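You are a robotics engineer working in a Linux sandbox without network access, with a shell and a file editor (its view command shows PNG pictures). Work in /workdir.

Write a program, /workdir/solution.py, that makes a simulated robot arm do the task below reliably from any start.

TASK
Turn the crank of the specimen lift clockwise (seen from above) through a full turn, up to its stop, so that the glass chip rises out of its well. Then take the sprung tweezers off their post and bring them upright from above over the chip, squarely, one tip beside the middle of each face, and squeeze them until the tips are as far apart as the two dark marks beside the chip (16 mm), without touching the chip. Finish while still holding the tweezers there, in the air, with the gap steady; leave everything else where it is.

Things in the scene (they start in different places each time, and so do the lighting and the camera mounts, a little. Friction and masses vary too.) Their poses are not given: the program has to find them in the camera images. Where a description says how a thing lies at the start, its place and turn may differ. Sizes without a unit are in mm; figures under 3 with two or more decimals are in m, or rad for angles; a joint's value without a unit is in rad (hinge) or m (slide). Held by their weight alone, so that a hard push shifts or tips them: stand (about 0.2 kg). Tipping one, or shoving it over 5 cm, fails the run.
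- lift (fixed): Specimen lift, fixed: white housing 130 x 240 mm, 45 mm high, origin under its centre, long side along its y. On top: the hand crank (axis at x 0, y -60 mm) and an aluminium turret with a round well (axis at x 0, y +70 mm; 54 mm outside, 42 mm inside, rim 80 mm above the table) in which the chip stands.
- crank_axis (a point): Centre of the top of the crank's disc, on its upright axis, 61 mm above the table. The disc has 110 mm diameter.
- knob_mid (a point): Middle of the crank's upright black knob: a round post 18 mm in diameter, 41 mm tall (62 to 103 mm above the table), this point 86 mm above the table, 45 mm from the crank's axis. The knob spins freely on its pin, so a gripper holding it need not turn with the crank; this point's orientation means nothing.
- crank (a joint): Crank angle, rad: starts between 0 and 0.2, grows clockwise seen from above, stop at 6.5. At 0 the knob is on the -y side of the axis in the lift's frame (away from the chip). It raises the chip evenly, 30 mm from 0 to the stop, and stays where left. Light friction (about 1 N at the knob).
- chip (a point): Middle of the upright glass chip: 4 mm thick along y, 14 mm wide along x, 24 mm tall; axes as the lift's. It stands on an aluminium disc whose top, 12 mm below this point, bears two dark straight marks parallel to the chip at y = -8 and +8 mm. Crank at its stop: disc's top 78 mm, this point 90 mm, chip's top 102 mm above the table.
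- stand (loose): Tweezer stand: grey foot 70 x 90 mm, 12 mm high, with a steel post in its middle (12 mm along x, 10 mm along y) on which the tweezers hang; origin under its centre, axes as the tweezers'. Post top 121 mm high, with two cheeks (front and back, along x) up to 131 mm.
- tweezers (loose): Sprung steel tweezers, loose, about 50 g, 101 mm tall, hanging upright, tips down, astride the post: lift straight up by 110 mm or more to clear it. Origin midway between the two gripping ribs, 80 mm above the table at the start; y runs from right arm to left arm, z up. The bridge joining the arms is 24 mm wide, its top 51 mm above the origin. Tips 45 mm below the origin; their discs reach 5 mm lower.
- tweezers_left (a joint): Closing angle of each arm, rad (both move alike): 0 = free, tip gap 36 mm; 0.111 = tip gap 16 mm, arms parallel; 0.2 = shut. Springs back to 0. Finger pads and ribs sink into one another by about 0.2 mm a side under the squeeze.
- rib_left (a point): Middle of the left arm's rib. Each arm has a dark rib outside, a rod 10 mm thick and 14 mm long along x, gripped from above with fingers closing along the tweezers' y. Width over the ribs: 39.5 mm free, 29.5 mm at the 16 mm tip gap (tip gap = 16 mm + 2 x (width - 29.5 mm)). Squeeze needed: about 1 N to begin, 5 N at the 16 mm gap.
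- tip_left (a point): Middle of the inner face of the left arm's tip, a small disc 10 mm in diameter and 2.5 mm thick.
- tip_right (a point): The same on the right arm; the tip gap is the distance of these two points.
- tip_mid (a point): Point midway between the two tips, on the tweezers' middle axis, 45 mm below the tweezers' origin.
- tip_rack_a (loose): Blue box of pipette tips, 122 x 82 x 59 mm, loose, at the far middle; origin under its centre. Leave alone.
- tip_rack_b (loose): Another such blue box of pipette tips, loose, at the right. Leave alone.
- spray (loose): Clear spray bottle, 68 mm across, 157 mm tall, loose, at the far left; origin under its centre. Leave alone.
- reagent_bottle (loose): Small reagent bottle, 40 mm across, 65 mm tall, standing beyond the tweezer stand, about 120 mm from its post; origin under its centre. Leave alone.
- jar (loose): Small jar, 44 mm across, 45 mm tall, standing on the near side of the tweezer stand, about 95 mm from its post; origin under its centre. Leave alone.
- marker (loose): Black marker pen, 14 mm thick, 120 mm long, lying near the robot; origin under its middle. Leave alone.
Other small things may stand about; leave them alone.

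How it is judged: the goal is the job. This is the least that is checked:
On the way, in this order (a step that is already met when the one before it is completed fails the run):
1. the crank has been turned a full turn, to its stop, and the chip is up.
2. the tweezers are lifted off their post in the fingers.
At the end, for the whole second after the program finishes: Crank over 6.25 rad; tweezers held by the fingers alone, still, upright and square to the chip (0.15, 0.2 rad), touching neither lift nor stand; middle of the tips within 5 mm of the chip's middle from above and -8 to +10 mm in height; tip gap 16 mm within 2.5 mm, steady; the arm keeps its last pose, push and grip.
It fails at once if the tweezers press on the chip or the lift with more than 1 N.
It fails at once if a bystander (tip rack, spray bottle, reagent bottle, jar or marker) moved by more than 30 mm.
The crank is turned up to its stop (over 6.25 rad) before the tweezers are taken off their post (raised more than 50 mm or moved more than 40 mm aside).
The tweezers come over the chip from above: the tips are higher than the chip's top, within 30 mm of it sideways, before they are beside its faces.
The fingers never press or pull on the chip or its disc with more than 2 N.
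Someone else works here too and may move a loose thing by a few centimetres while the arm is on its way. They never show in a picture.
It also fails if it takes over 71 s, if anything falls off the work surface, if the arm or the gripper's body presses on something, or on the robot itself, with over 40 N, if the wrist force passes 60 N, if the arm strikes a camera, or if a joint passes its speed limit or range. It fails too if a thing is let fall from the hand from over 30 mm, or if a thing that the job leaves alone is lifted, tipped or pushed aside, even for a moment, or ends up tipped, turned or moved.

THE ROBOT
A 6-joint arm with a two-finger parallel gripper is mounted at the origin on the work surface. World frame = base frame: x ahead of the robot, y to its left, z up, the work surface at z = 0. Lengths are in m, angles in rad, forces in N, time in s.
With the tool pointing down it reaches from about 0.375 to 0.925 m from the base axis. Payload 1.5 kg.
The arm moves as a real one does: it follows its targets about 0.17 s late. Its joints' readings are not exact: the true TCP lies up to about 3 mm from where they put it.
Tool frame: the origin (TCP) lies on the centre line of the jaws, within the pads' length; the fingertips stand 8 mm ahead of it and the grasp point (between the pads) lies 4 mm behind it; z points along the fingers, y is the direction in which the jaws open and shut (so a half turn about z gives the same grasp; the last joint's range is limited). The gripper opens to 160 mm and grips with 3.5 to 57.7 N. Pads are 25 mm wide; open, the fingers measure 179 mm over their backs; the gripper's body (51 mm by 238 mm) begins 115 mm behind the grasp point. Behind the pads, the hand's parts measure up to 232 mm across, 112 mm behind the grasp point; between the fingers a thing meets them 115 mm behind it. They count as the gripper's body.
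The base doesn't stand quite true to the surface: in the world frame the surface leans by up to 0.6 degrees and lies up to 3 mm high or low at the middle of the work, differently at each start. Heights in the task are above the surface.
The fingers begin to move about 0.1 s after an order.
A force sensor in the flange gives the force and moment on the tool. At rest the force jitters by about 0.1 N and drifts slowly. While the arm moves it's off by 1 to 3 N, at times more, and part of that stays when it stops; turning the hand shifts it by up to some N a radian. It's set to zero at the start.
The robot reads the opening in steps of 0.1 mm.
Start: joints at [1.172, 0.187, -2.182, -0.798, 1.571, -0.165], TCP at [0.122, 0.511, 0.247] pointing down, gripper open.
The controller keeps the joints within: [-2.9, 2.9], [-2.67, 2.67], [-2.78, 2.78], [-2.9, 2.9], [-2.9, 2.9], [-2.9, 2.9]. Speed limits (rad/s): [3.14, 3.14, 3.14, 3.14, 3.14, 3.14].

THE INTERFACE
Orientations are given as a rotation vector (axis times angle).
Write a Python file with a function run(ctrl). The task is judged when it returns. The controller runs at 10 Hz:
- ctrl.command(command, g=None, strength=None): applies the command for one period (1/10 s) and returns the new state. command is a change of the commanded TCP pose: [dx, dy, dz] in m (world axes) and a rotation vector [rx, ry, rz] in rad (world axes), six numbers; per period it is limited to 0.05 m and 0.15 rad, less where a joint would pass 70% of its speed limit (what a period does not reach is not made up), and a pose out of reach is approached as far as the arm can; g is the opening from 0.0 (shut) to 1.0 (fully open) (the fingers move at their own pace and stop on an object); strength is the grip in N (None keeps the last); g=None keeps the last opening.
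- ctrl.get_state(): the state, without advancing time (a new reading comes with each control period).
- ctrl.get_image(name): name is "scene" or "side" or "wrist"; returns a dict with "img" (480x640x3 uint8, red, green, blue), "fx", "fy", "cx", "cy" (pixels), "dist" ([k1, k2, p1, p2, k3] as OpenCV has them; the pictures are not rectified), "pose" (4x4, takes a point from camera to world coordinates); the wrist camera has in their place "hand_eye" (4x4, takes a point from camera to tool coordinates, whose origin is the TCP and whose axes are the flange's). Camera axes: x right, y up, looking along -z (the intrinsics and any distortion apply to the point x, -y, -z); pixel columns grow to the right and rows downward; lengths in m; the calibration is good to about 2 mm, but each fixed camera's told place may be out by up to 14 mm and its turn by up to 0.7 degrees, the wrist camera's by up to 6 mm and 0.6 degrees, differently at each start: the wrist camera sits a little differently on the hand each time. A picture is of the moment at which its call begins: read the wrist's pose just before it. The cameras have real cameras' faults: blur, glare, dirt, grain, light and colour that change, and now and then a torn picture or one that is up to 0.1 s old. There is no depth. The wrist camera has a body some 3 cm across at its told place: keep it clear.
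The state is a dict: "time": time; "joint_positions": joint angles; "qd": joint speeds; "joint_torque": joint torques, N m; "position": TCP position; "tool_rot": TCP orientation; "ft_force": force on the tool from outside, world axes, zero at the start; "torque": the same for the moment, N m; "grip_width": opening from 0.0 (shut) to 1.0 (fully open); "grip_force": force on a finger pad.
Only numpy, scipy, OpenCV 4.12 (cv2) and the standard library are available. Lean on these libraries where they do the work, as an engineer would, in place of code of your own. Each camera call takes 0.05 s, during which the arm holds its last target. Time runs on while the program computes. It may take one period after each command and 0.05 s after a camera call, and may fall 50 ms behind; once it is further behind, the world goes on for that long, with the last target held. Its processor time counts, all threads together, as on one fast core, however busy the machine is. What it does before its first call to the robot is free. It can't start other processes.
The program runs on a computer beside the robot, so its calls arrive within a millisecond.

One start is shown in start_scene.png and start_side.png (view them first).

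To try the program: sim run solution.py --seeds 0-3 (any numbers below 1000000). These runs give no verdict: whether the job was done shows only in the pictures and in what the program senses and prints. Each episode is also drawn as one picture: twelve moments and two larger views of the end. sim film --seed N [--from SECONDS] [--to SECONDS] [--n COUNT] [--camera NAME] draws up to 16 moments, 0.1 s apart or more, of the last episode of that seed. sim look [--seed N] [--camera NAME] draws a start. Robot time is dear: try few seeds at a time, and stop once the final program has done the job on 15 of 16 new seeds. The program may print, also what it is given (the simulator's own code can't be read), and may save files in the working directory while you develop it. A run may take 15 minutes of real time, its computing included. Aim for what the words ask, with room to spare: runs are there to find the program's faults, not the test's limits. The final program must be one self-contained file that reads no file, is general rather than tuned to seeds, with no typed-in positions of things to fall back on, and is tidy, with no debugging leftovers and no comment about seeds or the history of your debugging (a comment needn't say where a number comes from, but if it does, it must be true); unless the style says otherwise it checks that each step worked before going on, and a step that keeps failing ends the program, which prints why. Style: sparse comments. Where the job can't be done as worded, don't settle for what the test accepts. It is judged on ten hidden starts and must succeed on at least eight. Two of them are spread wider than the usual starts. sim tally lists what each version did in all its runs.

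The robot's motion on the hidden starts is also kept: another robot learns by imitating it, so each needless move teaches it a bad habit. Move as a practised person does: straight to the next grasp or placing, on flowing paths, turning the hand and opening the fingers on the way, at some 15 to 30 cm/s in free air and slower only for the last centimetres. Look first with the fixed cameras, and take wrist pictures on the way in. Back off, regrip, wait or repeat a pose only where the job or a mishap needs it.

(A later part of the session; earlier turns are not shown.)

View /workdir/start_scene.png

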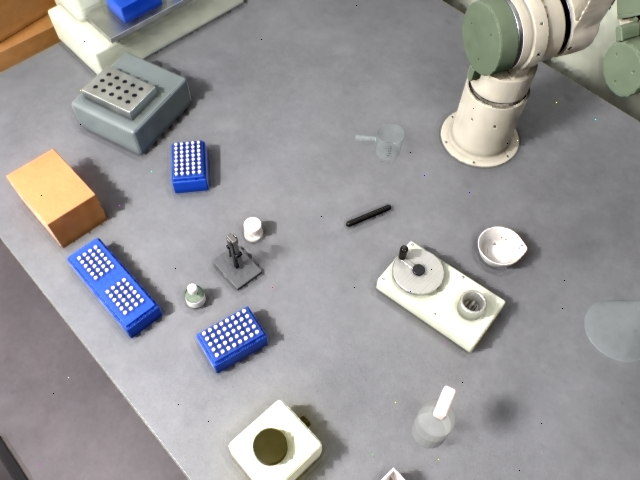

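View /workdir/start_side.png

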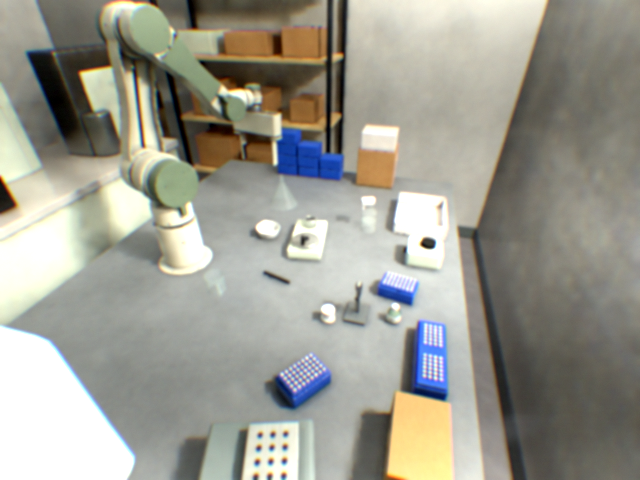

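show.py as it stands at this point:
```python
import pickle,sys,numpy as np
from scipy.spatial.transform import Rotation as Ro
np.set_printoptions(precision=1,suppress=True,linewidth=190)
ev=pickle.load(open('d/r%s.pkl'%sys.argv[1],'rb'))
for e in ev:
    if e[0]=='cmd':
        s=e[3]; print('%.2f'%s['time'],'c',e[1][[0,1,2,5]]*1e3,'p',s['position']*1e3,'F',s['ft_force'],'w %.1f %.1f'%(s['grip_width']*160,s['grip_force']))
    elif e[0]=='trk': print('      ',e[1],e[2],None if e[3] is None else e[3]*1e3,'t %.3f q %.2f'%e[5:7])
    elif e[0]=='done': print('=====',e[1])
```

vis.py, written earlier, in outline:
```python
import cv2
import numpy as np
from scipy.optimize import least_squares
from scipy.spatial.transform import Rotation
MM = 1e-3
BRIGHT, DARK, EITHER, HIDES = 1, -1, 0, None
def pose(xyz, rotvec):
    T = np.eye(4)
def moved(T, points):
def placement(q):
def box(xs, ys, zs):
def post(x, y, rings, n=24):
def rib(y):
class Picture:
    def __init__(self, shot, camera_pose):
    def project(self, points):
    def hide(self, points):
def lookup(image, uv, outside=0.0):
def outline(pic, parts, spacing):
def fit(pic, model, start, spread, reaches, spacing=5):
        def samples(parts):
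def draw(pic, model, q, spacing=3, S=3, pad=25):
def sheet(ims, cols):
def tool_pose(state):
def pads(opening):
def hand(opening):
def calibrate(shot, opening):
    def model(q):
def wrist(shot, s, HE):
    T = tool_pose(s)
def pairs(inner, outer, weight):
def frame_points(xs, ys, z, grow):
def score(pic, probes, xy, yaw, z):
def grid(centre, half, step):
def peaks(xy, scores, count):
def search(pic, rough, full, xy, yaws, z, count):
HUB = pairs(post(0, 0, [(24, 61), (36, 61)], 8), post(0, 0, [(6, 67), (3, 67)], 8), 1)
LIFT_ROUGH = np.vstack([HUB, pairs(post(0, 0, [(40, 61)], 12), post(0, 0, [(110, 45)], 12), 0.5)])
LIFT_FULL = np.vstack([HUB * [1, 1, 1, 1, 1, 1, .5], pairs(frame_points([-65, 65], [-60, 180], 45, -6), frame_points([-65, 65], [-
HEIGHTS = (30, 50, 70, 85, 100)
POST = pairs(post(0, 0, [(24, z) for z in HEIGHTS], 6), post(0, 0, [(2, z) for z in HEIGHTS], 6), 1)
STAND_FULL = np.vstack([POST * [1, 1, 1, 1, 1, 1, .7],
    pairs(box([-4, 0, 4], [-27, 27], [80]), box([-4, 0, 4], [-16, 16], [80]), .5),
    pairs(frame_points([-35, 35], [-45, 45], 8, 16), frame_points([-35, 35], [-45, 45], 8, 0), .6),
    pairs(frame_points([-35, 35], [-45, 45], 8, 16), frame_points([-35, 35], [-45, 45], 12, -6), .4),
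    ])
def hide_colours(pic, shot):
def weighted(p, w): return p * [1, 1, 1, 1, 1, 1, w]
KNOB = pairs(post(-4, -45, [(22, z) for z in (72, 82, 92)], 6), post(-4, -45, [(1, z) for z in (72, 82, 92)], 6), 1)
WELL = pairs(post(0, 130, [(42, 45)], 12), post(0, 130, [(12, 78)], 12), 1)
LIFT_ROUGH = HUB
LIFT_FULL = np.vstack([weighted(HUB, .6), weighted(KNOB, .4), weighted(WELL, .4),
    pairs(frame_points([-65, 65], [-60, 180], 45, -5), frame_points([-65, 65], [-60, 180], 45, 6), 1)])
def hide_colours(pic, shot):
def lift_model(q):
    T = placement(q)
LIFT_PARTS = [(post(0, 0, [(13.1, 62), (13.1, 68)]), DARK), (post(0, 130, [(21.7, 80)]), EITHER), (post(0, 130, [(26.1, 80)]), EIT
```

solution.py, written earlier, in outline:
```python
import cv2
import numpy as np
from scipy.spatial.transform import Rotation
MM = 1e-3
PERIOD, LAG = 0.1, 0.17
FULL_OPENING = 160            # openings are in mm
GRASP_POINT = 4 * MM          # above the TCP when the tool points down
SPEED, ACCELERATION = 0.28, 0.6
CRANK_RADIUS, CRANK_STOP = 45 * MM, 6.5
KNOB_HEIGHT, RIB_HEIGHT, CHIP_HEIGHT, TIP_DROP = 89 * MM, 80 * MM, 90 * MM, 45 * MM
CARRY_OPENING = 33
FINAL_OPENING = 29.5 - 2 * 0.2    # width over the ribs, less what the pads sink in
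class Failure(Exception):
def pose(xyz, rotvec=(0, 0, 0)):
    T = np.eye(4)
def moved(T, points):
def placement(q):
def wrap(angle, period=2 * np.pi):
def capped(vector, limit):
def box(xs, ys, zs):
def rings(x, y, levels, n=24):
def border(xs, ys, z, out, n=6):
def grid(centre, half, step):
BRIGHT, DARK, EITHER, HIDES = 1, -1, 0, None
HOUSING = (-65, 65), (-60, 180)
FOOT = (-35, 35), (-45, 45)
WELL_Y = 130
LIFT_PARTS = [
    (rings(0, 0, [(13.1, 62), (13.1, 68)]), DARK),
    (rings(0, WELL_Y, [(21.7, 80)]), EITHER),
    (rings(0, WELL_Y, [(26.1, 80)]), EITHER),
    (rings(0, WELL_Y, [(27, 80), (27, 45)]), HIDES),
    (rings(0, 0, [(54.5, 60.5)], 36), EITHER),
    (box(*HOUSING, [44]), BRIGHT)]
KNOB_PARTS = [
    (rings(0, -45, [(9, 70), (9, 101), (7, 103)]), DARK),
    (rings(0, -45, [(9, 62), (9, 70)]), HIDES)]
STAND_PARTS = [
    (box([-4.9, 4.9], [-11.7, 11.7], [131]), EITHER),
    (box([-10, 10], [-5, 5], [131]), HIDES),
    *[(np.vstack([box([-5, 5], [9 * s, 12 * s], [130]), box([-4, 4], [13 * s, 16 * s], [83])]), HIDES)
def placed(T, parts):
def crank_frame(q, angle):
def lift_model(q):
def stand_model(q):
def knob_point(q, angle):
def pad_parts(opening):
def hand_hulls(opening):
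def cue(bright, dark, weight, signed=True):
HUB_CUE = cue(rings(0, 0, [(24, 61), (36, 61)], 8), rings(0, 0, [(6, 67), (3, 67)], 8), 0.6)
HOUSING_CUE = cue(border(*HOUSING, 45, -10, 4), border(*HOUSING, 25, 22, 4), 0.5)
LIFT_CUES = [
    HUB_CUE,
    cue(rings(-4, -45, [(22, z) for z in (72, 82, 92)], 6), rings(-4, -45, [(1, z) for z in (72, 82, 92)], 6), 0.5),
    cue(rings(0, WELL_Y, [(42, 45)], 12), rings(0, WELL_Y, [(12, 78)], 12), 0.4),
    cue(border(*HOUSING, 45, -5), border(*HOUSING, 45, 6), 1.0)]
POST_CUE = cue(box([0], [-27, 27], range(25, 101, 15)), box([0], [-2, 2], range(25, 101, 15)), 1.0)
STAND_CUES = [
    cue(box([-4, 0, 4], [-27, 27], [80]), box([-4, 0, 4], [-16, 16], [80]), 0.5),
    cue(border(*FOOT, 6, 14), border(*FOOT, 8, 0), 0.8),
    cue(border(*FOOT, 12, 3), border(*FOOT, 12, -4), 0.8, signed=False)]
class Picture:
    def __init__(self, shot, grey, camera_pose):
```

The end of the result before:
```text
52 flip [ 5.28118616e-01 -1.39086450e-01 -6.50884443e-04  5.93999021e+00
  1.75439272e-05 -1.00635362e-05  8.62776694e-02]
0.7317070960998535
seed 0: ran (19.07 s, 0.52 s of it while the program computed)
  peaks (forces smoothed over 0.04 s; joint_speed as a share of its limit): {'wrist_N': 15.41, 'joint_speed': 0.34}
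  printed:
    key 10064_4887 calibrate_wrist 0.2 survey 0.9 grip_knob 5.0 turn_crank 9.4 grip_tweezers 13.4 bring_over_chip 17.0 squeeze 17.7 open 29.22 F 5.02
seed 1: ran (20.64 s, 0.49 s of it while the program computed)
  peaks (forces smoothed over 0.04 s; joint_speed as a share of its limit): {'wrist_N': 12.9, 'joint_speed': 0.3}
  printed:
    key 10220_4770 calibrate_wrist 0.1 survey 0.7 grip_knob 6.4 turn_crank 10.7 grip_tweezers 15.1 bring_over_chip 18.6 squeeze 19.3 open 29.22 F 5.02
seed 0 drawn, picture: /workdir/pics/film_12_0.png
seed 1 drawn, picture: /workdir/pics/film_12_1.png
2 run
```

```bash
cd /workdir; python3 show.py 10064_4887
```

View /workdir/pics/film_12_0.png

```text
===== calibrate_wrist
===== survey
0.97 c [0.  0.  7.8 0. ] p [119.3 505.2 241.9] F [-0.3 -0.4 -1. ] w 160.0 0.0
1.07 c [  3.8  -4.6   2.8 -30. ] p [119.8 506.2 246.6] F [-0.7  1.  -0.9] w 147.5 0.0
1.17 c [  7.6  -9.3  -2.5 -60. ] p [123.2 507.2 254.3] F [-0.5  0.9  0.3] w 128.1 0.0
1.27 c [ 11.3 -14.   -7.6 -90. ] p [129.5 501.6 255.9] F [-0.7  1.3  1.1] w 107.9 0.0
1.37 c [ 15.5 -18.8 -11.8 -90. ] p [138.6 490.  250.8] F [-0.5  2.6 -0.2] w 87.7 0.0
1.47 c [ 17.9 -21.5 -11.4 -90. ] p [151.8 474.3 241.7] F [0.4 0.5 0. ] w 67.3 0.0
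1.57 c [ 18.  -21.4  -5.6 -90. ] p [167.7 454.4 230.5] F [ 0.4  0.2 -0.4] w 52.6 0.0
1.67 c [ 18.1 -21.4  -2.5 -90. ] p [184.9 433.  221.9] F [ 2.3 -1.1 -0.5] w 50.3 0.0
1.77 c [ 18.1 -21.3  -1.2 -89. ] p [202.9 412.1 217.6] F [ 1.7  0.9 -1.3] w 50.1 0.0
1.87 c [ 18.1 -21.3  -0.7 -87.5] p [221.2 391.1 215.7] F [ 3.1 -1.3 -0.3] w 50.0 0.0
1.97 c [ 18.1 -21.3  -0.7 -85.9] p [239.4 370.  214.8] F [ 3.9 -2.4 -0.4] w 50.0 0.0
2.07 c [ 18.1 -21.3  -0.9 -84.2] p [257.6 348.9 214.2] F [ 3.4 -2.6 -0.6] w 50.0 0.0
2.17 c [ 18.1 -21.4  -1.  -82.4] p [275.8 327.7 213.4] F [ 2.7 -2.2 -0.6] w 50.0 0.0
2.27 c [ 17.4 -22.   -0.8 -80.4] p [293.8 306.4 212.5] F [ 3.5 -2.   0.7] w 50.0 0.0
2.37 c [ 16.5 -22.6  -0.6 -78.4] p [311.5 284.7 211.6] F [ 3.2 -2.9 -0.6] w 50.0 0.0
2.47 c [ 15.3 -23.4  -0.4 -76.2] p [328.4 262.5 210.9] F [ 4.1 -3.   0. ] w 50.0 0.0
2.57 c [ 14.8 -23.7  -0.2 -73.8] p [344.4 239.5 210.3] F [ 4.4 -4.2  0.4] w 50.0 0.0
2.67 c [ 14.8 -23.7  -0.1 -71.2] p [359.7 216.1 210.4] F [ 4.4 -4.  -0.2] w 50.0 0.0
       LiftTrack 0 [ 506.2   71.    -0.2 -342.6    0.3   -0.3  134. ] t 0.056 q 0.58
2.82 c [  22.3  -35.6   -0.1 -102.3] p [378.4 184.6 209.7] F [ 3.2 -2.4 -0.1] w 50.0 0.0
       LiftTrack 0 [ 506.3   71.5    0.8 -340.3    1.2    1.   146.8] t 0.020 q 0.67
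2.97 c [ 25.6 -33.3   0.1 -89.6] p [400.3 151.6 210.1] F [ 3.5 -3.2  0.9] w 50.0 0.0
       LiftTrack 0 [ 507.    71.6    0.8 -338.9    1.4    0.9  145. ] t 0.020 q 0.69
3.12 c [ 21.5 -27.9  -0.  -68.9] p [424.8 118.2 210.2] F [ 4.3 -4.7 -0.2] w 50.0 0.0
       LiftTrack 0 [ 507.1   72.1    0.7 -337.9    0.7    1.2  127.6] t 0.020 q 0.73
3.27 c [ 16.9 -21.8 -12.4 -33.9] p [447.2  89.  209.9] F [ 4.2 -5.8  1.8] w 50.0 0.0
       LiftTrack 0 [ 507.3   72.4    1.3 -334.7   -0.5   -0.4   82.9] t 0.020 q 0.79
3.42 c [ 11.8 -14.8 -24.3 -16.6] p [464.9  65.4 200.1] F [ 2.3 -6.8  1.1] w 50.0 0.0
       LiftTrack 0 [ 507.4   72.5    1.8 -334.    -0.3   -2.5   80.4] t 0.020 q 0.81
3.57 c [  4.5  -5.2 -23.1  -8. ] p [477.4  48.6 178.5] F [ 3.1 -8.5 -0.9] w 50.0 0.0
       LiftTrack 0 [ 507.4   72.6    2.1 -335.     1.1   -4.4   72.7] t 0.020 q 0.78
3.72 c [  1.8  -1.6 -18.6  -3.5] p [484.4  40.5 155.6] F [ 3.  -7.5 -1.3] w 50.0 0.0
       LiftTrack 0 [ 507.8   72.3    2.7 -331.8    1.4   -5.5   84.1] t 0.020 q 0.73
3.87 c [  1.9  -1.2 -14.9  -0.3] p [487.2  37.6 135.7] F [ 3.6 -6.9 -1.2] w 50.0 0.0
       LiftTrack 0 [ 508.1   71.7    3.3 -329.4    1.3   -4.6   88.5] t 0.020 q 0.66
4.02 c [  0.4  -1.  -11.9  -0. ] p [489.5  36.1 120. ] F [ 3.2 -6.2 -0.3] w 50.0 0.0
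       LiftTrack 0 [ 508.4   71.4    3.5 -329.1    1.    -4.6   94.6] t 0.020 q 0.60
4.17 c [-0.2 -1.1 -9.5  0.4] p [490.6  35.  107.4] F [ 3.5 -7.6 -0.5] w 50.0 0.0
4.27 c [-0.2 -1.  -4.4  0.8] p [491.2  34.2 100.5] F [ 4.7 -7.6  0.3] w 50.0 0.0
4.37 c [-0.5 -0.7 -1.9  0.6] p [490.   33.4  93.5] F [ 3.7 -6.8 -0.8] w 50.0 0.0
4.47 c [-0.2 -0.6 -0.8  0.4] p [489.3  32.7  89.8] F [ 4.3 -6.6 -0.5] w 50.0 0.0
4.57 c [-0.1 -0.4 -0.3  0.3] p [489.2  32.   88.4] F [ 4.5 -6.9  0. ] w 50.0 0.0
4.67 c [-0.  -0.2  0.1  0. ] p [489.1  31.6  87.8] F [ 4.1 -7.2 -0.2] w 50.0 0.0
4.77 c [0. 0. 0. 0.] p [489.   31.3  87.5] F [ 4.  -7.1  0. ] w 37.5 0.0
4.87 c [0. 0. 0. 0.] p [488.9  30.5  87.4] F [ 3.  -5.3  2.6] w 18.1 3.3
4.97 c [0. 0. 0. 0.] p [488.8  30.3  87.4] F [ 3.  -8.5  1.8] w 17.8 10.0
===== grip_knob
5.07 c [-2.   1.  -0.3  0. ] p [488.8  30.3  87.4] F [ 3.  -9.1  1.9] w 17.8 10.0
5.17 c [-3.9  2.2 -0.   0. ] p [488.2  30.6  87.4] F [  4.5 -10.1   1.2] w 17.8 10.0
5.27 c [-5.4  4.  -0.   0. ] p [485.7  31.9  87.3] F [  5.3 -10.5   4.5] w 17.8 10.0
5.37 c [-6.2  6.5 -0.   0. ] p [481.3  34.8  87.3] F [  3.9 -11.    8. ] w 17.8 10.0
5.47 c [-4.8  7.6 -0.   0. ] p [475.7  39.7  87.3] F [  2.  -11.7   9.8] w 17.8 10.0
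5.57 c [-3.2  8.3 -0.   0. ] p [470.4  46.5  87.3] F [  0.4 -12.2  12.2] w 17.8 10.0
5.67 c [-1.5  8.8  0.   0. ] p [466.3  54.5  87.3] F [  0.4 -11.   14.3] w 17.8 10.0
5.77 c [0.3 8.9 0.  0. ] p [463.7  63.4  87.3] F [ -0.5 -10.4  14.4] w 17.8 10.0
5.87 c [2.  8.7 0.  0. ] p [463.   72.8  87.5] F [ 3.4 -9.4  9.5] w 17.8 10.0
5.97 c [3.9 8.1 0.  0. ] p [464.1  81.4  87.6] F [ 6.2 -9.4  5.8] w 17.8 10.0
6.07 c [5.5 7.2 0.  0. ] p [466.9  89.6  87.6] F [ 5.3 -9.2  5.8] w 17.8 10.0
6.17 c [6.8 5.9 0.  0. ] p [471.4  97.4  87.6] F [ 3.9 -9.6  7.9] w 17.8 10.0
6.27 c [7.8 4.5 0.  0. ] p [477.3 104.   87.7] F [ 3.  -9.8  8. ] w 17.8 10.0
6.37 c [8.5 2.8 0.  0. ] p [484.3 109.4  87.7] F [ 3.  -9.6  8.7] w 17.8 10.0
6.47 c [8.9 1.1 0.  0. ] p [492.2 113.3  87.7] F [ 2.2 -9.3  9.5] w 17.8 10.0
6.57 c [ 9.  -0.7  0.   0. ] p [500.6 115.6  87.7] F [ 1.8 -9.4  9.6] w 17.8 10.0
6.67 c [ 8.7 -2.5  0.   0. ] p [509.4 116.2  87.7] F [ 3.1 -9.  10.3] w 17.8 10.0
6.77 c [ 8.  -4.1  0.   0. ] p [517.8 115.1  87.7] F [  1.5 -10.1  10.9] w 17.8 10.0
6.87 c [ 7.  -5.7  0.   0. ] p [526.  112.5  87.7] F [ 1.2 -8.7 12.4] w 17.8 10.0
6.97 c [ 5.7 -6.9  0.   0. ] p [533.4 108.4  87.7] F [ 1.1 -8.  11.6] w 17.8 10.0
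7.07 c [ 4.3 -7.9  0.   0. ] p [539.8 103.   87.7] F [ 1.6 -6.6 11.2] w 17.8 10.0
7.17 c [ 2.6 -8.6  0.   0. ] p [545.   96.6  87.7] F [ 3.8 -4.3 10. ] w 17.8 10.0
7.27 c [ 1.  -8.9 -0.   0. ] p [549.   89.4  87.7] F [ 6.5 -3.   5.1] w 17.8 10.0
7.37 c [-0.7 -8.9 -0.   0. ] p [551.6  81.1  87.8] F [12.7 -2.6 -0.4] w 17.8 10.0
7.47 c [-2.3 -8.5 -0.   0. ] p [552.7  71.4  87.8] F [13.4 -4.2 -1.2] w 17.8 10.0
7.57 c [-3.9 -7.9 -0.   0. ] p [551.8  61.7  87.6] F [12.4 -6.3  1.5] w 17.8 10.0
7.67 c [-5.5 -6.9 -0.   0. ] p [548.9  52.6  87.6] F [10.9 -7.8  1.9] w 17.8 10.0
7.77 c [-6.8 -5.7 -0.   0. ] p [544.2  44.5  87.5] F [10.2 -8.7  3.5] w 17.8 10.0
7.87 c [-7.8 -4.2 -0.   0. ] p [538.1  37.7  87.5] F [ 9.6 -9.6  4.7] w 17.8 10.0
7.97 c [-8.5 -2.5 -0.   0. ] p [530.9  32.3  87.4] F [  8.3 -10.3   5.2] w 17.8 10.0
8.07 c [-8.9 -0.8 -0.   0. ] p [522.8  28.6  87.4] F [  7.2 -10.2   5.6] w 17.8 10.0
8.17 c [-7.6  0.8 -0.   0. ] p [514.1  26.5  87.3] F [  5.9 -11.4   6.8] w 17.8 10.0
8.27 c [-5.9  1.5 -0.   0. ] p [506.   26.1  87.3] F [  5.8 -11.4   7.4] w 17.8 10.0
8.37 c [-4.   1.5 -0.   0. ] p [499.1  26.9  87.3] F [  4.6 -12.    8.1] w 17.8 10.0
8.47 c [-1.2  0.5 -0.   0. ] p [494.1  28.2  87.3] F [  4.4 -10.    8.8] w 17.8 10.0
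8.57 c [-1.2  0.6 -0.   0. ] p [491.3  29.2  87.3] F [ 5.  -9.4  8.5] w 17.8 10.0
8.67 c [-1.2  0.7 -0.   0. ] p [489.6  29.9  87.3] F [ 4.6 -9.7  8.1] w 17.8 10.0
8.77 c [-1.2  0.7 -0.   0. ] p [488.3  30.5  87.3] F [ 5.2 -9.4  8.2] w 17.8 10.0
8.87 c [-1.1  0.7 -0.   0. ] p [487.1  31.1  87.3] F [ 4.5 -9.4  8.3] w 17.8 10.0
8.97 c [-1.1  0.8 -0.   0. ] p [485.9  31.8  87.3] F [  4.1 -10.2   9.1] w 17.8 10.0
9.07 c [-1.1  0.8 -0.   0. ] p [484.7  32.5  87.3] F [  3.9 -10.3   8.8] w 17.8 10.0
9.17 c [-1.1  0.8 -0.   0. ] p [484.2  32.8  87.4] F [  9.7 -11.4   2.5] w 17.8 10.0
9.27 c [ 5.4 -3.7  0.   0. ] p [484.1  32.8  87.5] F [ 13.5 -12.2  -2.2] w 17.8 10.0
9.37 c [0. 0. 0. 0.] p [480.8  35.5  84.7] F [ 3.8 -5.5 -1.8] w 30.3 0.0
===== turn_crank
9.47 c [0.  0.  7.8 0. ] p [484.1  33.7  86.1] F [ 5.1 -6.8 -0.2] w 46.4 0.0
9.57 c [ 0.4 -0.4 15.8  0. ] p [483.4  32.8  89.4] F [ 4.4 -7.1 -1.5] w 61.0 0.0
9.67 c [ 0.6 -0.3 20.   0. ] p [483.8  32.4 100.6] F [ 4.4 -7.6 -0.4] w 65.4 0.0
9.77 c [ 0.6 -0.2 20.   0. ] p [484.9  32.1 117.7] F [ 3.8 -6.4 -0.5] w 65.9 0.0
9.87 c [ 0.4 -0.1 18.8  0. ] p [486.1  31.8 137.4] F [ 3.8 -7.2 -0.7] w 66.0 0.0
9.97 c [ 2.7 -7.3 17.9 30. ] p [486.8  31.5 156.9] F [ 2.4 -5.6 -1.2] w 66.0 0.0
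10.07 c [  5.1 -14.3  15.6  60. ] p [488.4  27.4 175.2] F [ 4. -5. -1.] w 66.0 0.0
10.17 c [  7.  -19.6  10.3  67.9] p [492.3  17.3 192. ] F [ 3.2 -4.2 -0.3] w 66.0 0.0
10.27 c [  8.4 -23.3   3.5  63.4] p [498.4   1.4 205.3] F [ 2.8 -5.7 -0. ] w 66.0 0.0
10.37 c [  9.5 -26.2  -3.6  59.9] p [506.1 -19.  212.9] F [ 4.3 -6.2 -0.2] w 66.0 0.0
       StandTrack 1 None t 0.116 q 0.63
10.52 c [ 14.3 -39.5  -2.2  85.9] p [516.9 -51.1 213.4] F [ 3.7 -4.2  0.1] w 66.0 0.0
       StandTrack 2 None t 0.116 q 0.64
10.67 c [ 13.5 -37.3  -0.7  78.1] p [529.8 -87.7 210.7] F [ 4.9 -4.6  1.5] w 66.0 0.0
       StandTrack 3 None t 0.116 q 0.40
10.82 c [ 11.  -30.3  -0.1  47.6] p [ 543.3 -125.   209.4] F [ 3.6 -5.9  0. ] w 66.0 0.0
       StandTrack 4 None t 0.112 q 0.38
10.97 c [  8.4 -23.1 -15.2  23.8] p [ 555.2 -157.2  208.7] F [ 4.1 -4.3  0.7] w 66.0 0.0
       StandTrack 5 None t 0.112 q 0.57
11.12 c [  4.5 -12.3 -20.2  11.9] p [ 563.2 -181.9  196.5] F [ 2.5 -5.9 -0.6] w 66.0 0.0
       StandTrack 0 [ 591.4 -206.8    2.4  173.4    3.2   -1.2] t 0.112 q 0.75
11.27 c [  1.6  -4.3 -12.    6. ] p [ 567.7 -196.6  177.2] F [ 3.1 -4.9 -0.9] w 66.0 0.0
       StandTrack 0 [ 591.4 -207.     2.3  179.     3.3   -0.1] t 0.012 q 0.73
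11.42 c [ 12.4  -0.8   1.3 -14.4] p [ 571.2 -203.4  164.1] F [ 2.8 -5.5 -2. ] w 66.0 0.0
       StandTrack 0 [ 591.4 -207.1    2.3  187.1    3.1   -0. ] t 0.012 q 0.74
11.57 c [  6.7  -0.6 -15.3  -5.8] p [ 584.2 -208.   164.7] F [ 3.7 -4.5  1.4] w 66.0 0.0
       StandTrack 0 [ 592.  -207.     3.1  184.5    3.    -2.2] t 0.012 q 0.79
11.72 c [ -0.1   0.2 -19.7  -1.5] p [ 591.  -208.2  151.8] F [ 3.8 -4.8  0. ] w 66.0 0.0
       StandTrack 0 [ 591.4 -207.1    1.7  184.1    3.2    0.1] t 0.008 q 0.79
11.87 c [ -0.1   0.3 -15.8   0.6] p [ 592.3 -208.   132.5] F [ 2.6 -4.5 -0.9] w 66.0 0.0
       StandTrack 0 [ 591.4 -207.3    2.   183.5    3.    -0.4] t 0.012 q 0.75
12.02 c [ -0.1   0.2 -12.8   1.5] p [ 592.1 -207.6  115.7] F [ 3.5 -4.8 -1.5] w 66.0 0.0
       StandTrack 0 [ 591.5 -207.4    2.   190.7    3.1   -0.7] t 0.016 q 0.80
12.17 c [ -0.1   0.  -10.3   0.7] p [ 592.4 -207.6  102.9] F [ 3.7 -4.2 -1.3] w 66.0 0.0
12.27 c [-0.3  0.  -5.5  0.4] p [ 593.2 -207.8   95.8] F [ 4.1 -3.9  0.3] w 66.0 0.0
12.37 c [-0.4  0.1 -3.5  0.3] p [ 592.3 -207.4   88.1] F [ 4.4 -3.8 -0.6] w 66.0 0.0
12.47 c [-0.2  0.  -1.6  0.2] p [ 591.9 -207.2   83.2] F [ 4.1 -3.5  0. ] w 66.0 0.0
12.57 c [-0.1 -0.  -0.7  0.1] p [ 591.9 -207.1   80.8] F [ 4.4 -3.4 -0.1] w 66.0 0.0
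12.67 c [-0.1 -0.1 -0.4  0.1] p [ 591.9 -207.2   79.7] F [ 4.  -4.3  0.1] w 66.0 0.0
12.77 c [-0.1 -0.  -0.3  0.1] p [ 591.9 -207.1   79.1] F [ 4.4 -4.   0.3] w 66.0 0.0
12.87 c [-0.1 -0.1 -0.1  0. ] p [ 591.7 -207.1   78.7] F [ 4.4 -4.1  0.3] w 66.0 0.0
12.97 c [0. 0. 0. 0.] p [ 591.6 -207.    78.3] F [ 4.5 -4.4  0.5] w 53.5 0.0
13.07 c [0. 0. 0. 0.] p [ 591.4 -207.    78.1] F [ 4.8 -4.   0.3] w 41.8 0.0
13.17 c [0. 0. 0. 0.] p [ 591.2 -207.1   77.8] F [ 4.4 -3.9 -0.1] w 36.8 2.2
13.27 c [0. 0. 0. 0.] p [ 591.1 -207.3   77.8] F [ 4.3 -4.2 -0.4] w 33.6 3.4
13.37 c [0. 0. 0. 0.] p [ 591.1 -207.4   77.8] F [ 4.2 -4.2 -0.2] w 33.2 3.5
===== grip_tweezers
13.47 c [0.  0.  7.8 0. ] p [ 591.  -207.4   77.8] F [ 4.3 -4.1 -0.5] w 33.1 3.5
13.57 c [ 0.1  0.  15.6  0. ] p [ 589.7 -206.8   80.6] F [ 4.3 -3.9 -2.4] w 33.1 3.5
13.67 c [ 0.4 -0.1 20.   0. ] p [ 589.3 -206.7   91.8] F [ 4.3 -3.8 -1.8] w 33.1 3.5
13.77 c [ 0.5 -0.2 20.   0. ] p [ 590.4 -207.2  109.6] F [ 3.8 -4.3  0.1] w 33.1 3.5
13.87 c [ 0.3 -0.  20.   0. ] p [ 591.4 -207.7  129.4] F [ 3.4 -4.1 -0.7] w 33.1 3.5
13.97 c [ 0.   0.1 19.5  0. ] p [ 591.8 -207.9  149.4] F [ 3.4 -4.1  0.5] w 33.1 3.5
14.07 c [-0.1  0.1 16.2  0. ] p [ 592.  -208.   169.1] F [ 4.4 -3.3  0.2] w 33.1 3.5
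14.17 c [-0.1  0.2 12.9  0. ] p [ 592.1 -208.   187.2] F [ 4.2 -3.5  0.6] w 33.1 3.5
14.27 c [-0.2  0.2  8.2  0. ] p [ 592.  -208.   202.2] F [ 3.9 -5.  -0.5] w 33.1 3.5
14.37 c [ -0.9   7.8   7.  -30. ] p [ 591.6 -207.8  213.2] F [ 4.1 -4.7 -0.1] w 33.1 3.5
14.47 c [ -1.6  15.    4.4 -42.9] p [ 590.6 -203.6  220.6] F [ 4.6 -5.5  0.1] w 33.1 3.5
14.57 c [ -2.1  21.8   0.7 -40.6] p [ 590.3 -193.   226.9] F [ 4.7 -6.5  0.5] w 33.1 3.5
14.67 c [ -2.9  27.8  -3.  -39.2] p [ 588.7 -175.2  229.8] F [ 4.3 -6.   0.5] w 33.1 3.5
14.77 c [ -2.9  27.8  -1.3 -38.3] p [ 585.9 -151.   228.7] F [ 4.6 -4.8  1.2] w 33.1 3.5
14.87 c [ -2.9  27.8  -0.5 -37.4] p [ 582.8 -124.   226.8] F [ 3.7 -6.2 -2.3] w 33.1 3.5
14.97 c [ -2.9  27.8  -0.2 -36.5] p [580.  -96.4 226. ] F [ 3.8 -5.6  0.1] w 33.1 3.5
15.07 c [ -2.9  27.8  -0.1 -35.5] p [577.3 -68.7 225.7] F [ 4.1 -5.2  0.3] w 33.1 3.5
15.17 c [ -2.9  27.8  -0.1 -34.3] p [574.5 -40.9 225.6] F [ 3.4 -4.6 -0.3] w 33.1 3.5
15.27 c [ -2.9  27.8  -0.1 -33.1] p [571.7 -13.1 225.5] F [ 4.5 -6.  -0.8] w 33.1 3.5
       LiftTrack 0 [ 506.6   73.2    0.8 -337.9    0.1   -2.8 6500. ] t 0.024 q 0.65
15.42 c [ -4.4  41.8  -0.1 -47.5] p [567.7  23.7 225.4] F [ 4.  -8.7  0.7] w 33.1 3.5
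       LiftTrack 0 [ 506.3   73.5    1.1 -340.2   -0.5   -2.  6500. ] t 0.016 q 0.80
15.57 c [ -4.3  40.5  -0.1 -45.8] p [563.8  63.1 225.3] F [ 4.7 -8.3 -0.4] w 33.1 3.5
       LiftTrack 0 [ 506.5   73.     1.6 -338.    -0.3   -1.3 6500. ] t 0.016 q 0.77
15.72 c [ -3.5  33.1  -0.1 -31.2] p [559.1 103.4 225.5] F [ 4.5 -7.2  0.3] w 33.1 3.5
       LiftTrack 0 [ 506.6   73.1    1.6 -337.    -0.2   -0.7 6444.6] t 0.020 q 0.73
15.87 c [ -2.7  25.5 -12.8 -15.1] p [555.9 138.1 225.5] F [ 4.5 -6.5 -0.1] w 33.1 3.5
       LiftTrack 0 [ 506.5   73.2    1.1 -335.4   -0.    -0.7 6460.5] t 0.016 q 0.72
16.02 c [ -1.6  15.  -19.6  -7.5] p [552.6 165.4 215.4] F [ 2.6 -7.6 -1. ] w 33.1 3.5
       LiftTrack 0 [ 506.3   73.2    0.6 -337.4    0.5   -1.  6466.7] t 0.020 q 0.72
16.17 c [ -0.6   5.2 -17.8  -3.7] p [551.1 183.  198.1] F [ 3.2 -7.1 -1.3] w 33.1 3.5
       LiftTrack 0 [ 506.2   73.1    0.3 -338.1    1.1   -1.4 6467. ] t 0.024 q 0.70
16.32 c [ -0.3   1.8 -14.4  -1.6] p [549.8 190.8 179.7] F [ 3.6 -7.  -1.3] w 33.1 3.5
       LiftTrack 0 [ 506.1   72.9    0.1 -338.2    1.3   -2.2 6485.2] t 0.028 q 0.72
16.47 c [ -0.1   0.7 -11.6  -0.8] p [549.7 193.8 164.5] F [ 3.3 -7.3 -0.8] w 33.1 3.5
       LiftTrack 0 [ 505.9   72.8    0.1 -340.1    1.6   -1.9 6492.3] t 0.032 q 0.70
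16.62 c [-0.2  0.3 -9.4 -0.4] p [549.7 195.  151.8] F [ 3.6 -7.6 -1.3] w 33.1 3.5
16.72 c [-0.2  0.1 -4.6 -0.4] p [550.2 195.7 144.8] F [ 4.4 -6.  -0.2] w 33.1 3.5
16.82 c [-0.3 -0.  -2.  -0.3] p [549.2 195.8 137.6] F [ 4.5 -6.7 -0.6] w 33.1 3.5
16.92 c [-0.  -0.  -0.9 -0.2] p [548.9 195.9 133.9] F [ 4.4 -7.2 -0.8] w 33.1 3.5
17.02 c [ 0.1 -0.1 -0.4 -0.1] p [549.2 196.  132.6] F [ 4.3 -7.1 -0.2] w 33.1 3.5
===== bring_over_chip
17.12 c [-0.  -0.1  0.   0. ] p [549.3 196.1 132. ] F [ 4.3 -6.9  0.2] w 33.1 3.5
17.22 c [-0.1 -0.1  0.   0. ] p [549.3 196.  131.7] F [ 4.2 -7.  -0.3] w 32.2 3.9
17.32 c [-0.  -0.1  0.   0. ] p [549.1 196.  131.5] F [ 4.3 -7.2 -0.3] w 31.3 4.2
17.42 c [-0.  -0.1  0.1  0. ] p [549.  196.  131.4] F [ 4.1 -7.2 -0.5] w 30.3 4.6
17.52 c [ 0.  -0.1  0.1  0. ] p [548.9 196.  131.3] F [ 4.1 -7.3 -0.4] w 29.3 5.0
17.62 c [ 0.1 -0.1  0.1  0. ] p [548.9 196.  131.3] F [ 4.1 -7.4 -0.6] w 29.2 5.0
17.72 c [ 0.1 -0.1  0.1  0. ] p [548.9 196.  131.3] F [ 3.8 -6.9 -0.6] w 29.2 5.0
===== squeeze
```

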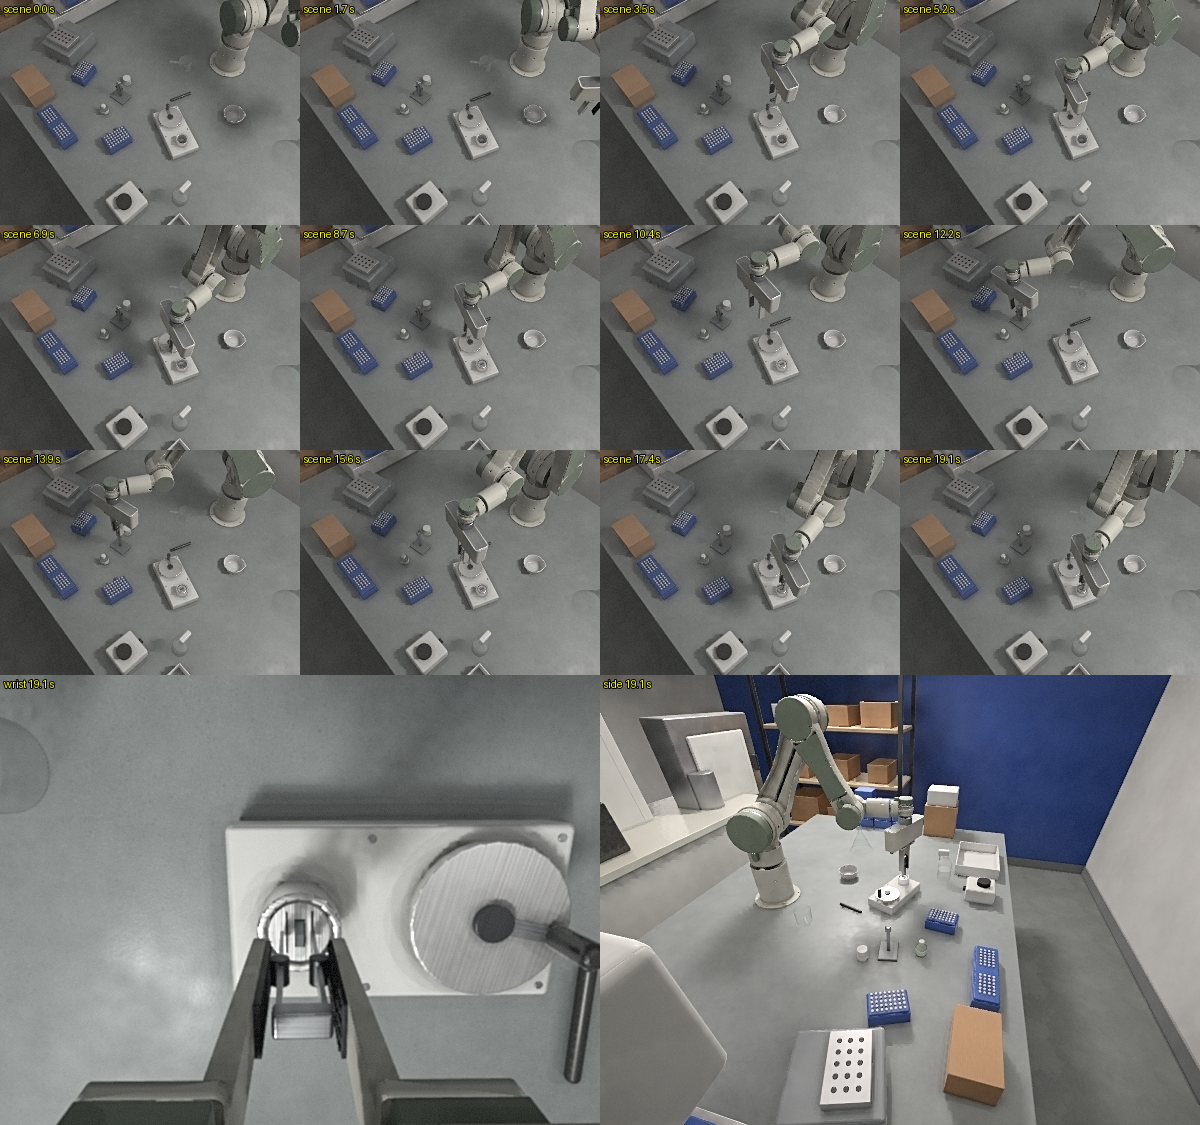

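```bash
cd /workdir; cat > rep.py <<'E'
import solution as S, pickle, cv2, numpy as np, sys
from vis import sheet
np.set_printoptions(precision=1,suppress=True,linewidth=190)
def load(k):
    ev=pickle.load(open('d/r%s.pkl'%k,'rb')); HE=[e[3] for e in ev if e[1:2]==('calibrate_wrist',)] if 0 else [e[3] for e in ev if e[0]=='done' and e[1]=='calibrate_wrist']
    ph='start';out=[]
    for i,e in enumerate(ev):
        if e[0]=='done': ph=e[1]
        if e[0]=='img' and e[1]=='wrist' and ph!='start':
            t=ev[i+1] if i+1<len(ev) and ev[i+1][0]=='trk' else None
            out.append((ph,e[2],e[3],t))
    return HE[0],out,ev
def pic(HE,s,sh,load=[]):
    T=S.pose(s['position'],s['tool_rot']); p=S.Picture(sh,sh['img'][...,1],T@HE)
    for h in S.hand_hulls(s['grip_width']*160)+load: p.hide(S.moved(T,h))
    return p
def draw(pic, parts, Z=3, pad=25,size=None):
    a, b, share, normal, shade = S.outline(pic, parts, 3)
    v = np.vstack([p[0] for p in parts]); at = pic.project(v[a] + share * (v[b] - v[a]))
    if len(at)==0: return np.zeros((9,9,3),np.uint8)
    lo = np.maximum(at.min(0) - pad, 0).astype(int); hi = (at.max(0) + pad).astype(int)
    im = cv2.normalize((pic.grey**.7)[lo[1]:hi[1], lo[0]:hi[0]], None, 0, 255, cv2.NORM_MINMAX).astype(np.uint8)
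    im = cv2.cvtColor(cv2.resize(im, None, fx=Z, fy=Z, interpolation=cv2.INTER_CUBIC), cv2.COLOR_GRAY2BGR)
    for p in at: cv2.circle(im, tuple(np.int32(np.round((p - lo + .5) * Z - .5))), 1, (0, 0, 255), -1)
    return im
def end(k,Z=4):
    HE,F,ev=load(k); p=pic(HE,F[-1][1],F[-1][2]); u,v=np.int32(p.project(F[-1][1]['position']))
    im=F[-1][2]['img'][v-100:v+80,u-60:u+60,::-1]
    return cv2.resize(cv2.normalize((im/255.)**.8,None,0,255,cv2.NORM_MINMAX).astype(np.uint8),None,fx=Z,fy=Z,interpolation=cv2.INTER_CUBIC)
if __name__=='__main__':
    ims=[]
    for k in sys.argv[1:]:
        HE,F,ev=load(k); G=[f for f in F if f[0]=='turn_crank']; q=G[-1][3][4]
        for f in G[:6]+G[-2:]: ims.append(draw(pic(HE,f[1],f[2]),S.stand_model(q),2)); print(f[3][2],f[3][6])
    cv2.imwrite('m.png',sheet(ims,4)); cv2.imwrite('m2.png',sheet([end(k,5) for k in sys.argv[1:]],4 if len(sys.argv)>4 else 2))
E
python3 rep.py 10064_4887 10220_4770; python3 show.py 10220_4770 | grep -v " c \["
```

View /workdir/m.png

View /workdir/m2.png

```text
1 0.6285714285714286
2 0.6352941176470588
3 0.4025157232704403
4 0.3841059602649007
5 0.5670731707317073
0 0.7469135802469136
0 0.7526315789473684
0 0.797979797979798
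0 0.7518248175182481
0 0.84
0 0.8208955223880597
0 0.8181818181818182
0 0.8549618320610687
0 0.8782051282051282
0 0.9259259259259259
0 0.9123711340206185
===== calibrate_wrist
===== survey
       LiftTrack 0 [ 629.6 -249.    -2.8  312.2    1.8   -2.5   79.6] t 0.060 q 0.73
       LiftTrack 0 [ 629.6 -249.    -3.2  312.4    2.2   -2.5   82.4] t 0.016 q 0.76
       LiftTrack 0 [ 629.6 -248.6   -2.6  313.2    1.5   -2.9   78.1] t 0.020 q 0.66
       LiftTrack 0 [ 629.8 -248.1   -2.6  314.    -1.    -3.5   84.7] t 0.020 q 0.65
       LiftTrack 0 [ 630.  -247.9   -2.   315.    -0.6   -3.5   91.3] t 0.020 q 0.68
       LiftTrack 0 [ 630.1 -247.9   -1.8  315.5    0.1   -3.8   85.8] t 0.020 q 0.68
       LiftTrack 0 [ 630.1 -248.2   -0.7  316.1    0.9   -2.4   77.2] t 0.020 q 0.70
       LiftTrack 0 [ 629.9 -248.3   -1.   314.5    2.3   -1.    77.7] t 0.020 q 0.63
       LiftTrack 0 [ 629.7 -248.3   -1.6  313.7    1.8   -1.7   76.2] t 0.020 q 0.66
       LiftTrack 0 [ 629.6 -248.5   -1.   301.9    2.3   -2.7   54.7] t 0.016 q 0.68
===== grip_knob
===== turn_crank
       StandTrack 0 [ 643.   213.1   -1.9 2887.6    0.3    1.9] t 0.120 q 0.75
       StandTrack 0 [ 643.   213.6   -2.1 2885.    -0.5    2.5] t 0.012 q 0.84
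       StandTrack 0 [ 642.9  214.    -2.7 2884.     0.4    1.9] t 0.016 q 0.82
       StandTrack 0 [ 642.8  214.1   -2.7 2885.3    0.8    2.2] t 0.008 q 0.82
       StandTrack 0 [ 642.9  214.3   -2.4 2884.6   -0.1    2.2] t 0.008 q 0.85
       StandTrack 0 [ 642.7  214.4   -3.2 2884.8    0.4    3.4] t 0.012 q 0.88
       StandTrack 0 [ 642.5  214.3   -3.7 2884.3    0.5    3.3] t 0.012 q 0.91
       StandTrack 0 [ 642.3  214.2   -4.  2881.5    0.6    2.5] t 0.012 q 0.89
       StandTrack 0 [ 642.2  214.1   -4.1 2882.7   -0.2    2.5] t 0.012 q 0.91
       StandTrack 0 [ 642.2  214.    -3.8 2882.4    0.7    1.6] t 0.012 q 0.93
       StandTrack 0 [ 642.   213.9   -4.  2885.9    1.1    1.1] t 0.012 q 0.91
===== grip_tweezers
       LiftTrack 0 [ 628.6 -247.1   -3.6  314.7    0.3   -1.3 6500. ] t 0.024 q 0.79
       LiftTrack 0 [ 628.9 -247.7   -2.8  313.2   -0.1   -2.9 6500. ] t 0.016 q 0.83
       LiftTrack 0 [ 628.8 -247.7   -2.5  310.9   -0.7   -2.8 6500. ] t 0.020 q 0.80
       LiftTrack 0 [ 628.8 -247.6   -1.9  311.5    0.7   -1.4 6446.1] t 0.024 q 0.79
       LiftTrack 0 [ 628.9 -248.4   -3.2  311.2    0.9   -1.8 6457.1] t 0.024 q 0.79
       LiftTrack 0 [ 628.9 -248.6   -3.3  310.     1.2   -1.6 6454.1] t 0.020 q 0.78
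       LiftTrack 0 [ 629.1 -248.6   -3.   310.     2.    -1.6 6453.5] t 0.020 q 0.76
       LiftTrack 0 [ 629.1 -248.7   -2.8  310.6    1.5   -1.9 6456.1] t 0.020 q 0.76
       LiftTrack 0 [ 629.1 -248.7   -2.8  310.4    1.4   -1.8 6451.6] t 0.028 q 0.75
===== bring_over_chip
===== squeeze
```

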